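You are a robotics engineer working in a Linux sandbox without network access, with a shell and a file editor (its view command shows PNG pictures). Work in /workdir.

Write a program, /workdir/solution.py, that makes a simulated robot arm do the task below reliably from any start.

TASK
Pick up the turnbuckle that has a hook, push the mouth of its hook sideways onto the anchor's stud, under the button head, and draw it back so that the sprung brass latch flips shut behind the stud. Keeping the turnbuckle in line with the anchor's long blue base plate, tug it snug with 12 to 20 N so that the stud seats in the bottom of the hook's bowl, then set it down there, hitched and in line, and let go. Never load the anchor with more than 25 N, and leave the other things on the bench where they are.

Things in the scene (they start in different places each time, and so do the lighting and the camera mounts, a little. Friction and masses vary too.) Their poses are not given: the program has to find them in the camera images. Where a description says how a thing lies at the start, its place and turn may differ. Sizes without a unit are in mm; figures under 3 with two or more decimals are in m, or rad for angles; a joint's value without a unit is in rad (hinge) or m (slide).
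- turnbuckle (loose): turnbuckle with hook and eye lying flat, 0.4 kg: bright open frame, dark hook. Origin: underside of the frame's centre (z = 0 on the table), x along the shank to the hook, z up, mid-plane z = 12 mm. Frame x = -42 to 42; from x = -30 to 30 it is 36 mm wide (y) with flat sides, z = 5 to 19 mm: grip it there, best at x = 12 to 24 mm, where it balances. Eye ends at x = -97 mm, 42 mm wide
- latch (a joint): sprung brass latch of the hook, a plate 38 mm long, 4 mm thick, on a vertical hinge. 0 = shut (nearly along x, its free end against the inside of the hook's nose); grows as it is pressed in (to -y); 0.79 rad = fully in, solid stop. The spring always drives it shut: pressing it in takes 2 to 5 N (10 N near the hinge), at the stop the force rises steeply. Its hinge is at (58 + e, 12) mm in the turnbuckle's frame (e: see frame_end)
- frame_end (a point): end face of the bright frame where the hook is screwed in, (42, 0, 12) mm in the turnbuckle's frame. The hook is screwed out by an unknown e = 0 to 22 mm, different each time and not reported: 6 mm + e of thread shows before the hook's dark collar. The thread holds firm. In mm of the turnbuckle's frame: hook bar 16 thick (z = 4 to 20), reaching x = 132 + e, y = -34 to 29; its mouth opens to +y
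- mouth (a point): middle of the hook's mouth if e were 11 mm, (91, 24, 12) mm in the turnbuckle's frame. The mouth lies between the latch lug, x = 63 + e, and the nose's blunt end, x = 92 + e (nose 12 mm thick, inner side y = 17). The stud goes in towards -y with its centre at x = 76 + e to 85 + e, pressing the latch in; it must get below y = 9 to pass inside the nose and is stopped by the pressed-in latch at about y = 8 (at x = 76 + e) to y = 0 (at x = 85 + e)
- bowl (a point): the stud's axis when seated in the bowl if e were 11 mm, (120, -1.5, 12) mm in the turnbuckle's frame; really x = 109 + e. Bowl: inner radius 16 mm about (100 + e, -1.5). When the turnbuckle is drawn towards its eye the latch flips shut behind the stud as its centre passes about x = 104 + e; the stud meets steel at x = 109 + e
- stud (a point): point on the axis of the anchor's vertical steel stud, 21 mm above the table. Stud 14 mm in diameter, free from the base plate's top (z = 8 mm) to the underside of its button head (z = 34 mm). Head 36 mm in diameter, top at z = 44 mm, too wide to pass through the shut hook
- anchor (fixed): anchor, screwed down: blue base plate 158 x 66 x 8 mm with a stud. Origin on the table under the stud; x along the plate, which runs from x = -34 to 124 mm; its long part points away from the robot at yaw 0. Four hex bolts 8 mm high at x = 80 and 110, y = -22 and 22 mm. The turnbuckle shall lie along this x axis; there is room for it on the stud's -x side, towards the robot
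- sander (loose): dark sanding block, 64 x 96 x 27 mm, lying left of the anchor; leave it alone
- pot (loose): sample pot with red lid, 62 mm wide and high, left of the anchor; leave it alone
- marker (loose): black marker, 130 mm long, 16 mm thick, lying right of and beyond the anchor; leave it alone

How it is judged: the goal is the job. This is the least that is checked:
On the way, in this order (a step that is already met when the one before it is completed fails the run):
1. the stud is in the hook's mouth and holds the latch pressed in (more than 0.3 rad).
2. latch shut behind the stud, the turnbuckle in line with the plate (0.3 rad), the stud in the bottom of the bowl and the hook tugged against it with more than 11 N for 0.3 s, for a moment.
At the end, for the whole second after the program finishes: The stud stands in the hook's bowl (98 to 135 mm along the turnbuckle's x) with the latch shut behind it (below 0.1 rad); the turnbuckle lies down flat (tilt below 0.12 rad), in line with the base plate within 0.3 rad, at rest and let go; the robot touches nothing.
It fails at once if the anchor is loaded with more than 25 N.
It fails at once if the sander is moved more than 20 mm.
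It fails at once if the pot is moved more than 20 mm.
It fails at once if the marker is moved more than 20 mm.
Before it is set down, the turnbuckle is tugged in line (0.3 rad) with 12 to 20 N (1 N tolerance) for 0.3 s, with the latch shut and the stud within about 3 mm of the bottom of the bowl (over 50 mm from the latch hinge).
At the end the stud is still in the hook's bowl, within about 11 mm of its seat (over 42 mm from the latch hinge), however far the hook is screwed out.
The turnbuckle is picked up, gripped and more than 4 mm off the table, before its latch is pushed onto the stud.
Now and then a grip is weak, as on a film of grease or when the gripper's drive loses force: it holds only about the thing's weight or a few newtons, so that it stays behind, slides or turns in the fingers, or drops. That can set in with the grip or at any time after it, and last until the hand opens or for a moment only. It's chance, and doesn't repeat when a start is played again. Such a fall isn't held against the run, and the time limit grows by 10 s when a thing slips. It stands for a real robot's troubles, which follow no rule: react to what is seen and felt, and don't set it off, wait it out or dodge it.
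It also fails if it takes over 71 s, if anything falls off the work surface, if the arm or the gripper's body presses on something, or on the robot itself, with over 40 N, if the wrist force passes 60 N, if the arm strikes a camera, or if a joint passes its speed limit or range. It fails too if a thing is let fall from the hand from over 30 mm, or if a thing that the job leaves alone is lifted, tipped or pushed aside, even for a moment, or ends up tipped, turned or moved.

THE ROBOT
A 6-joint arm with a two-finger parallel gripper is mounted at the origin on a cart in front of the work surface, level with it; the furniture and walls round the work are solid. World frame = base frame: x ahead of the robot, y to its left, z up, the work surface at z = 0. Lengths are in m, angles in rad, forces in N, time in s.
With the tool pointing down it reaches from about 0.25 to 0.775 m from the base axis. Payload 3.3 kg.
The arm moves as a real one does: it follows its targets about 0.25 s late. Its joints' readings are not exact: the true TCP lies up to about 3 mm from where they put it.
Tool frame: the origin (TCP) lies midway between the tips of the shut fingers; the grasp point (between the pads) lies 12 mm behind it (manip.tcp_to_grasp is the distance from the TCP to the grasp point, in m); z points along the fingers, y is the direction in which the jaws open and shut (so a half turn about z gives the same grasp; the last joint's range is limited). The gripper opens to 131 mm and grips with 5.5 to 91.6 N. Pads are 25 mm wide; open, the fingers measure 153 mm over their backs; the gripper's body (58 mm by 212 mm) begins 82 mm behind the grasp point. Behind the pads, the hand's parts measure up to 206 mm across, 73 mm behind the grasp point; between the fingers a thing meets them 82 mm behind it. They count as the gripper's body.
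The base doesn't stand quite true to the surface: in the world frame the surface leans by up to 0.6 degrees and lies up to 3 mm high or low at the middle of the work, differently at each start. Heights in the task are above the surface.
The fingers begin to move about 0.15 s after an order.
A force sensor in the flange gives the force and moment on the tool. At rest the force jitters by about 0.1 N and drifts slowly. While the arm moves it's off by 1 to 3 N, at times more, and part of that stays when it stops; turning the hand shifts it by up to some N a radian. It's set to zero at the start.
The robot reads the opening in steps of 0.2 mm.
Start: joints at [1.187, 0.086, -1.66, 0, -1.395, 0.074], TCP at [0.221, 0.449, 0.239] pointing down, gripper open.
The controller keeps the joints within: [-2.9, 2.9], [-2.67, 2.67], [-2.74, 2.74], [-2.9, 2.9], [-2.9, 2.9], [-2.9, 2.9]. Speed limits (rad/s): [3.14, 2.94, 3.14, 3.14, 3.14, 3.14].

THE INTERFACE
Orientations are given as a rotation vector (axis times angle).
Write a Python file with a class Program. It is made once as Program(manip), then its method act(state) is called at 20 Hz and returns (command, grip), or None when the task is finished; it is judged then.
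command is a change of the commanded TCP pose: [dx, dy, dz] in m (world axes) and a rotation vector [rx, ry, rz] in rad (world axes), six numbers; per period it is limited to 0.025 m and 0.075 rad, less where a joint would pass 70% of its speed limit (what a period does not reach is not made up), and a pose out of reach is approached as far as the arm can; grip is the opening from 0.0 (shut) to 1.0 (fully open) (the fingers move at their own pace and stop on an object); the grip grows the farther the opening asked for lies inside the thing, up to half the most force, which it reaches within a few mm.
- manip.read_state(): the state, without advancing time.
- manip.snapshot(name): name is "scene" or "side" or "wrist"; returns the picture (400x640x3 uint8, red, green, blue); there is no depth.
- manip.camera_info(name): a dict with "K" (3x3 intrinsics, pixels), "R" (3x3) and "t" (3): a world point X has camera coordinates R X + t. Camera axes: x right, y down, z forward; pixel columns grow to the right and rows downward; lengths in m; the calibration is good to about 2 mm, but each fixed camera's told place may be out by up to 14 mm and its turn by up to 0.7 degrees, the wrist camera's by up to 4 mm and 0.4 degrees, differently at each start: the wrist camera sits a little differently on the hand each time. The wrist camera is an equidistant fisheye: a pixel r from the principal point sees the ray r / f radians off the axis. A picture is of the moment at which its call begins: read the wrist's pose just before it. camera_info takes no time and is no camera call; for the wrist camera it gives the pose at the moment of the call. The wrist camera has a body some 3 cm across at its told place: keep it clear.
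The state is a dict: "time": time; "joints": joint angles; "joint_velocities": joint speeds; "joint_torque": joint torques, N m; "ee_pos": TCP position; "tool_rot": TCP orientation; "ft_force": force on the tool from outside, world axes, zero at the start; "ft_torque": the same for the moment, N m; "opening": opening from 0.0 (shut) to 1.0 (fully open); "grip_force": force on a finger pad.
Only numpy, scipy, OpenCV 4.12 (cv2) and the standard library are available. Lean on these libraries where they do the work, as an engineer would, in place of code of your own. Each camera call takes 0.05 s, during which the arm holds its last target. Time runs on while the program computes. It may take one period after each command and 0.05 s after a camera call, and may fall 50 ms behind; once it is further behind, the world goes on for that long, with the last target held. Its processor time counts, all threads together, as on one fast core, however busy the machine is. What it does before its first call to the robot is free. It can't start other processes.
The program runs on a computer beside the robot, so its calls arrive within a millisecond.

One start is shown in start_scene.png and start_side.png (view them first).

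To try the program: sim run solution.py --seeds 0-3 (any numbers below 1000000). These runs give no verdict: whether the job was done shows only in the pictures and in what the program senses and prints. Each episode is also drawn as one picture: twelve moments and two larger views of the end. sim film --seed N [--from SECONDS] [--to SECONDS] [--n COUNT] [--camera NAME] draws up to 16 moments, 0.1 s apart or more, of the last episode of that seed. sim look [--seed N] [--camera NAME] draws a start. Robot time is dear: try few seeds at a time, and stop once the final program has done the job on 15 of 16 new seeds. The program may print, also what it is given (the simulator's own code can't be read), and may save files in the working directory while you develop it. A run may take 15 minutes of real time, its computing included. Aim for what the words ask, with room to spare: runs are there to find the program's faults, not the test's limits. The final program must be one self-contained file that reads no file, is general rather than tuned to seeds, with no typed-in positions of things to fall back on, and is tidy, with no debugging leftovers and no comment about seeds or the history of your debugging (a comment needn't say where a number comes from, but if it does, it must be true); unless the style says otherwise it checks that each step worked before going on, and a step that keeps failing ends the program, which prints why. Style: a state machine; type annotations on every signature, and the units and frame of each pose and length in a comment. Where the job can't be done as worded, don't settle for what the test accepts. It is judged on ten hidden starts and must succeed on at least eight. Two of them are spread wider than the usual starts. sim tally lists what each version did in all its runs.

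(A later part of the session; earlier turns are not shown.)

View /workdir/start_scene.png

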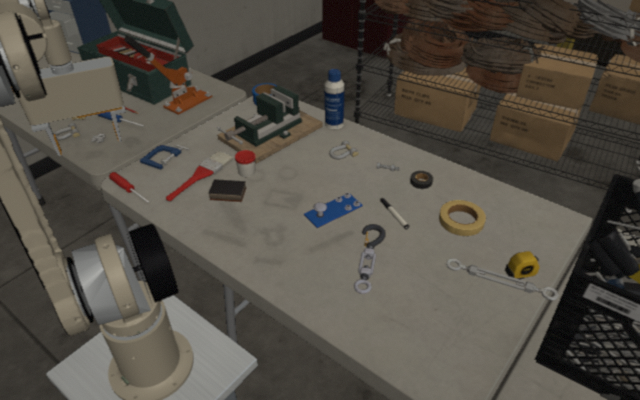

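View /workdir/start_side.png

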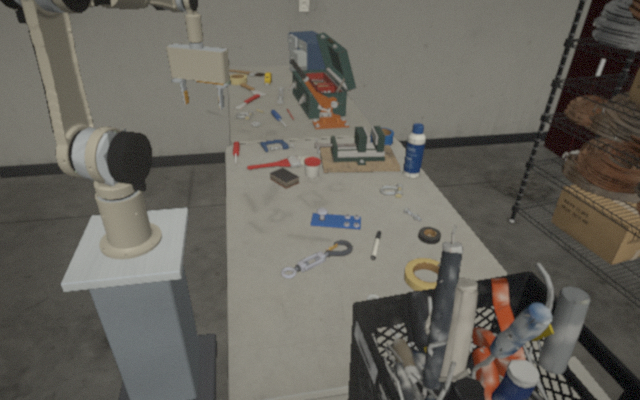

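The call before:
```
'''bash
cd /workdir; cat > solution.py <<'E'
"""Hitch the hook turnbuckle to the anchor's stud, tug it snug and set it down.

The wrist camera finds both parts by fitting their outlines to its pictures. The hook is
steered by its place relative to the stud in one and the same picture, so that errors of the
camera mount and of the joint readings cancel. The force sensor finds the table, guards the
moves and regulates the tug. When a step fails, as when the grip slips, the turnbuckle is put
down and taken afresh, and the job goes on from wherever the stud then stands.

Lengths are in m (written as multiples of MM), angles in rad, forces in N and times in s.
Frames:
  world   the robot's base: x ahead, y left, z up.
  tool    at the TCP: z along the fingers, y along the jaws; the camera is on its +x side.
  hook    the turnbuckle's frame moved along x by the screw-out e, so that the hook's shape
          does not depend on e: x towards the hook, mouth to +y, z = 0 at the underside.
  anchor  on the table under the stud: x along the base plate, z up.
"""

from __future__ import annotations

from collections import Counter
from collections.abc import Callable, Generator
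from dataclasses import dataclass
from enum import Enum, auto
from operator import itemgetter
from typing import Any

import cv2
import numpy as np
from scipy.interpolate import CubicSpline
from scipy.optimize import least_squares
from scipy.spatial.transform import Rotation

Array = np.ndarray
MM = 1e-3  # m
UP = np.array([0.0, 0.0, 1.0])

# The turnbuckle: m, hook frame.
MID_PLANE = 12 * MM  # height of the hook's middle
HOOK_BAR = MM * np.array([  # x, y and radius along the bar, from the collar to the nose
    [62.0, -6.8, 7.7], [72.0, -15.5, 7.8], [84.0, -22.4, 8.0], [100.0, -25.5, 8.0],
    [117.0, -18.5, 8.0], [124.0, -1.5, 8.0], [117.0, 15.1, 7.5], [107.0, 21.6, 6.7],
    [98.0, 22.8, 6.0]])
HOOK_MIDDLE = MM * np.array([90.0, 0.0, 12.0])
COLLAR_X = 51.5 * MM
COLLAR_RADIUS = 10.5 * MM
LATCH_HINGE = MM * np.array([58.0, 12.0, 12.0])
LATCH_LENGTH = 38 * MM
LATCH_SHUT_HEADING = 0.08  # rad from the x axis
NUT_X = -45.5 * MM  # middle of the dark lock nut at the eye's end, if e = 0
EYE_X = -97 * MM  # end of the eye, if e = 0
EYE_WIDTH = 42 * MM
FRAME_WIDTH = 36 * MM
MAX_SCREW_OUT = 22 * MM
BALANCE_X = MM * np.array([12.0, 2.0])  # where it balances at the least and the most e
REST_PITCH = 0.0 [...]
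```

```text
LIFT 10.6 94 0.99 0.0 (array([618.428 , 142.3611, -11.174 ]), 0.2776) -6.938893903907228e-17
   0.1 -0.4 -1.3 -0.6  0.4]
   0.1  0.5  0.8  0.6  0.2]] [ 0.3759  0.009  -0.0288 -0.4314  0.3972  0.259 ]
CARRY 12.1 94 0.99 0.61 (array([615.6885, 143.0491,  -4.9251]), 0.2669) -6.938893903907228e-17
CARRY 13.6 94 0.99 0.62 (array([617.149 , 138.5027,  -5.5363]), 0.2742) -6.938893903907228e-17
ALIGN 15.1 94 0.99 0.6 (array([617.0917, 138.4785,  -5.3263]), 0.2759) -6.938893903907228e-17
PUSH_ON 16.7 94 0.98 0.61 (array([617.0925, 138.5219,  -5.4024]), 0.2761) -6.938893903907228e-17
PUSH_ON 18.1 88 0.99 0.74 (array([617.7335, 137.7849,  -4.9619]), 0.2778) 0.009999999999999926
PUSH_ON 19.6 85 0.99 0.7 (array([618.0805, 137.435 ,  -4.7383]), 0.2796) None
DRAW_BACK 20.9 75 0.99 0.68 (array([618.2227, 137.1029,  -3.9702]), 0.2799) None
DRAW_BACK 22.4 58 0.97 0.71 (array([618.4315, 137.2796,  -4.2322]), 0.2812) 0.5399999999999996
TUG 23.8 57 0.98 0.67 (array([618.3207, 137.3781,  -4.1532]), 0.2814) -6.938893903907228e-17
TUG 25.2 55 0.98 0.68 (array([618.4842, 137.4948,  -4.3689]), 0.2808) -6.938893903907228e-17
TUG 26.8 55 0.98 0.65 (array([618.4807, 137.5279,  -4.3265]), 0.2796) -0.010000000000000064
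SET_DOWN 28.6 57 0.98 0.7 (array([618.4995, 137.4834,  -4.4668]), 0.2802) -6.938893903907228e-17
seed 2: ran (33.59 s, 0.24 s of it while the program computed)
  peaks (forces smoothed over 0.04 s; joint_speed as a share of its limit): {'wrist_N': 17.25, 'joint_speed': 0.3}
  printed:
      2.6 s  FIND_ANCHOR done maxF 3.5
      3.0 s  FIND_HOOK done stud [159.  331.1] dz 5.1 yaw 0.333 anchor [613.4 177.4  -8.4] -0.277 tcpz 290.4 F [-1.4 -0.7  0.1] maxF 1.8
      5.8 s  INSPECT done stud [163.4 329.8] dz 3.5 yaw 0.345 anchor [613.4 177.4  -8.4] -0.277 tcpz 107.6 F [-0.9 -0.6  0.5] maxF 2.9 e 2.5
     10.6 s  GRASP done stud [163.9 329.4] dz 4.2 yaw 0.346 anchor [613.4 177.4  -8.4] -0.277 tcpz -0.0 F [ 0.5  0.  -1.4] held [79.2  0.6 -7.8] -0.001 maxF 9.4
     11.8 s  LIFT done stud [163.2 329.9] dz 25.9 yaw 0.345 anchor [613.4 177.4  -8.4] -0.277 tcpz 21.7 F [0.2 0.  0.2] held [79.2  0.6 -7.7] -0.000 maxF 5.2
     15.7 s  CARRY done stud [80.4 58.2] dz 26.4 yaw -0.277 anchor [613.4 177.4  -8.4] -0.277 tcpz 22.0 F [-0.8 -0.1  0.7] held [79.2  0.6 -7.8] 0.001 maxF 2.1
     17.5 s  ALIGN done stud [81.1 45.1] dz 8.4 yaw -0.274 anchor [613.7 176.1  -5.7] -0.272 tcpz 6.9 F [ 0.1 -0.1 -0.1] held [79.2  0.6 -7.7] 0.001 maxF 1.3
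     21.4 s  PUSH_ON done stud [84.3  7.1] dz 8.7 yaw -0.269 anchor [613.8 175.   -4.9] -0.270 tcpz 7.8 F [-2.1 -3.2 -0.2] held [79.2  0.7 -7.9] -0.000 maxF 4.2
     23.9 s  DRAW_BACK done stud [106.   -1.9] dz 9.5 yaw -0.271 anchor [614.2 174.8  -4.5] -0.270 tcpz 8.7 F [ 0.3 -0.4  0.3] held [79.1  0.7 -8.2] 0.004 maxF 5.0
     27.3 s  tugged snug with 15.4 N
     27.3 s  TUG done stud [109.4  -2.1] dz 10.6 yaw -0.271 anchor [614.2 174.7  -4.5] -0.270 tcpz 9.9 F [14.8 -4.5 -3.6] held [79.2  0.7 -7.5] 0.004 maxF 15.8
     31.1 s  SET_DOWN done stud [107.3  -2. ] dz 4.1 yaw -0.270 anchor [614.2 174.7  -4.5] -0.270 tcpz 37.6 F [-0.   0.1  3.5] maxF 16.0
     32.2 s  the turnbuckle lies hitched and in line
     32.2 s  VERIFY done stud [107.8  -2.1] dz 7.7 yaw -0.269 anchor [615.4 174.5  -7.3] -0.270 tcpz 106.4 F [-0.1 -0.1  3.6] maxF 4.8
    saved 4
seed 3: ran (46.44 s, 0.54 s of it while the program computed)
  peaks (forces smoothed over 0.04 s; joint_speed as a share of its limit): {'wrist_N': 26.93, 'joint_speed': 0.3}
  printed:
      2.6 s  FIND_ANCHOR done maxF 3.8
      3.0 s  FIND_HOOK done stud [  3.2 410.6] dz 2.1 yaw -0.410 anchor [616.3 119.2  -7.9] 0.179 tcpz 290.4 F [ 0.  -1.1 -0.4] maxF 1.6
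      6.2 s  INSPECT done stud [ 10.4 410. ] dz 2.6 yaw -0.398 anchor [616.3 119.2  -7.9] 0.179 tcpz 105.1 F [ 0.  -1.1 -0.3] maxF 3.2 e 1.5
     11.2 s  GRASP done stud [ 10.  409.4] dz 4.1 yaw -0.399 anchor [616.3 119.2  -7.9] 0.179 tcpz -2.1 F [ 0.1 -0.3 -1.5] held [ 79.3   0.2 -10.3] 0.002 maxF 11.6
     11.7 s  LIFT failed: the hook has slipped 10 mm in the fingers
     13.9 s  RECOVER done stud [  7.9 408.8] dz 3.0 yaw -0.398 anchor [616.3 119.2  -7.9] 0.179 tcpz 39.5 F [-0.6  0.1 -0.4] maxF 31.2
     16.6 s  INSPECT done stud [105.7 452.7] dz 3.1 yaw -0.181 anchor [616.3 119.2  -7.9] 0.179 tcpz 105.3 F [-0.2  0.6 -0.3] maxF 2.0 e 1.0
     21.7 s  GRASP done stud [104.5 451.8] dz 4.3 yaw -0.183 anchor [616.3 119.2  -7.9] 0.179 tcpz -2.4 F [-0.2  0.6 -2. ] held [ 78.9   0.  -10.7] 0.003 maxF 11.0
     22.8 s  LIFT done stud [104.3 452. ] dz 25.9 yaw -0.183 anchor [616.3 119.2  -7.9] 0.179 tcpz 19.3 F [ 0.1  0.1 -0.3] held [ 78.9   0.  -10.6] 0.002 maxF 6.1
     27.2 s  CARRY done stud [81.1 58.6] dz 26.2 yaw 0.178 anchor [616.3 119.2  -7.9] 0.179 tcpz 19.6 F [-0.1  0.   0.1] held [ 78.9   0.  -10.5] 0.003 maxF 2.0
     30.4 s  ALIGN done stud [81.  45.8] dz 9.0 yaw 0.184 anchor [616.1 116.5  -4.8] 0.185 tcpz 5.7 F [ 0.4 -0.   0.1] held [ 78.9   0.  -10.5] 0.003 maxF 1.0
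     34.3 s  PUSH_ON done stud [84.2  7. ] dz 8.7 yaw 0.185 anchor [616.7 115.6  -4.3] 0.183 tcpz 5.8 F [-0.3 -3.6 -0.1] held [ 78.9   0.1 -10.5] 0.004 maxF 4.2
     37.0 s  DRAW_BACK done stud [105.9  -1.8] dz 9.7 yaw 0.182 anchor [617.  115.7  -4.1] 0.183 tcpz 6.6 F [ 0.4 -0.   0. ] held [ 78.9   0.1 -10.9] 0.003 maxF 4.6
     40.6 s  tugged snug with 14.7 N
     40.6 s  TUG done stud [109.5  -1.6] dz 11.9 yaw 0.181 anchor [617.2 115.8  -4.4] 0.184 tcpz 8.4 F [14.6  2.4 -1.7] held [ 78.9   0.1 -10.1] 0.004 maxF 15.1
     44.0 s  SET_DOWN done stud [107.2  -1.8] dz 1.7 yaw 0.184 anchor [617.2 115.8  -4.4] 0.184 tcpz 34.9 F [-1.4 -0.9  4.4] maxF 17.1
     45.1 s  the turnbuckle lies hitched and in line
     45.1 s  VERIFY done stud [107.3  -1.9] dz 6.6 yaw 0.179 anchor [617.7 116.6  -6.3] 0.183 tcpz 104.0 F [-0.3 -0.3  4.3] maxF 5.3
    saved 5
seed 4: ran (36.24 s, 0.24 s of it while the program computed)
  peaks (forces smoothed over 0.04 s; joint_speed as a share of its limit): {'wrist_N': 17.18, 'joint_speed': 0.3}
  printed:
      2.6 s  FIND_ANCHOR done maxF 3.8
      3.0 s  FIND_HOOK done stud [295.2 331.9] dz 7.4 yaw 0.281 anchor [652.3  83.2 -11.1] -0.100 tcpz 290.4 F [-0.4  3.7 -0. ] maxF 3.9
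      6.6 s  INSPECT done stud [295.9 328.1] dz 8.8 yaw 0.276 anchor [652.3  83.2 -11.1] -0.100 tcpz 107.1 F [-0.5  2.8  0.3] maxF 4.7 e 1.0
     10.8 s  GRASP done stud [295.7 327. ] dz 9.5 yaw 0.275 anchor [652.3  83.2 -11.1] -0.100 tcpz 5.9 F [-0.4 -0.4 -1.9] held [78.6 -0.1 -4.5] 0.000 maxF 9.7
     11.9 s  LIFT done stud [295.6 327.3] dz 30.9 yaw 0.277 anchor [652.3  83.2 -11.1] -0.100 tcpz 27.4 F [ 0.1 -0.1  0.1] held [78.6 -0.1 -4.3] -0.001 maxF 5.9
     16.1 s  CARRY done stud [81.2 58.9] dz 31.2 yaw -0.099 anchor [652.3  83.2 -11.1] -0.100 tcpz 27.8 F [-0.   0.6 -0. ] held [78.6 -0.  -4.3] -0.000 maxF 2.7
     19.6 s  ALIGN done stud [80.8 45.8] dz 9.3 yaw -0.099 anchor [651.9  80.8  -6. ] -0.099 tcpz 10.9 F [-0.   0.  -0.2] held [78.6 -0.  -4.3] -0.000 maxF 1.3
     23.8 s  PUSH_ON done stud [85.6  7.2] dz 7.7 yaw -0.100 anchor [652.6  79.8  -5.4] -0.096 tcpz 10.1 F [-2.  -3.7 -0.3] held [78.6  0.  -4.3] 0.001 maxF 4.7
     26.3 s  DRAW_BACK done stud [105.8  -1.8] dz 9.2 yaw -0.095 anchor [652.9  79.8  -5.1] -0.096 tcpz 11.5 F [ 0.4  0.  -0.1] held [78.6 -0.  -4.5] -0.000 maxF 5.2
     30.0 s  tugged snug with 15.3 N
     30.0 s  TUG done stud [109.3  -2. ] dz 10.9 yaw -0.094 anchor [652.9  79.8  -5. ] -0.095 tcpz 13.1 F [15.2 -1.7 -2.7] held [78.7 -0.  -3.9] -0.000 maxF 15.6
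     33.7 s  SET_DOWN done stud [107.2  -1.8] dz 10.3 yaw -0.095 anchor [652.9  79.8  -5. ] -0.095 tcpz 39.7 F [0.2 1.3 5.9] maxF 15.8
     34.9 s  the turnbuckle lies hitched and in line
     34.9 s  VERIFY done stud [107.5  -1.9] dz 5.8 yaw -0.099 anchor [653.4  80.3  -6.8] -0.096 tcpz 112.3 F [ 0.4 -0.   4.8] maxF 6.1
    saved 3
seed 5: ran (31.22 s, 0.32 s of it while the program computed)
  peaks (forces smoothed over 0.04 s; joint_speed as a share of its limit): {'wrist_N': 18.11, 'joint_speed': 0.3}
  printed:
      2.6 s  FIND_ANCHOR done maxF 4.2
      3.0 s  FIND_HOOK done stud [146.8 129.5] dz 3.4 yaw 0.219 anchor [630.2 106.9 -10.1] -0.160 tcpz 290.4 F [ 2.3 -0.5  0. ] maxF 2.7
      5.4 s  INSPECT done stud [146.6 128.3] dz 4.5 yaw 0.216 anchor [630.2 106.9 -10.1] -0.160 tcpz 104.4 F [ 2.6 -0.3  0.3] maxF 4.3 e 7.5
      9.9 s  GRASP done stud [147.3 128.3] dz 5.1 yaw 0.221 anchor [630.2 106.9 -10.1] -0.160 tcpz 0.4 F [ 0.2  0.1 -1.8] held [81.9  0.9 -6.7] -0.004 maxF 11.5
     11.1 s  LIFT done stud [146.5 128.5] dz 26.9 yaw 0.221 anchor [630.2 106.9 -10.1] -0.160 tcpz 22.1 F [ 0.   0.  -0.1] held [81.9  0.9 -6.7] -0.005 maxF 6.0
     12.8 s  CARRY done stud [80.8 58.2] dz 27.5 yaw -0.160 anchor [630.2 106.9 -10.1] -0.160 tcpz 22.7 F [ 0.6 -0.6  0.6] held [81.9  0.9 -6.7] -0.005 maxF 2.2
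     14.7 s  ALIGN done stud [80.9 45.1] dz 8.7 yaw -0.163 anchor [629.5 105.3  -6.9] -0.159 tcpz 7.2 F [ 0.1 -0.2  0. ] held [81.9  0.9 -6.7] -0.004 maxF 1.3
     18.6 s  PUSH_ON done stud [84.   6.8] dz 8.5 yaw -0.162 anchor [629.7 104.2  -5.8] -0.156 tcpz 7.8 F [-1.6 -3.5 -0.1] held [81.8  1.  -6.9] -0.001 maxF 4.5
     21.1 s  DRAW_BACK done stud [105.9  -1.9] dz 9.8 yaw -0.154 anchor [630.  104.1  -5.8] -0.156 tcpz 8.9 F [0.4 0.2 0. ] held [81.9  0.9 -7. ] -0.005 maxF 4.2
     24.7 s  tugged snug with 15.6 N
     24.7 s  TUG done stud [109.3  -2.2] dz 11.1 yaw -0.157 anchor [630.2 104.1  -5.7] -0.155 tcpz 10.4 F [15.3 -3.  -3.5] held [81.9  1.  -6. ] -0.002 maxF 16.0
     28.7 s  SET_DOWN done stud [107.3  -1.9] dz 5.8 yaw -0.153 anchor [630.2 104.1  -5.7] -0.155 tcpz 37.2 F [-1.2 -0.5  3.7] maxF 16.3
     29.8 s  the turnbuckle lies hitched and in line
     29.8 s  VERIFY done stud [107.5  -1.9] dz 5.7 yaw -0.159 anchor [630.9 104.2  -7.4] -0.158 tcpz 106.9 F [-0.7  0.1  4.3] maxF 6.0
    saved 2
seed 2 drawn, picture: /workdir/pics/film_10_2.png
seed 3 drawn, picture: /workdir/pics/film_10_3.png
seed 4 drawn, picture: /workdir/pics/film_10_4.png
seed 5 drawn, picture: /workdir/pics/film_10_5.png
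4 run
```

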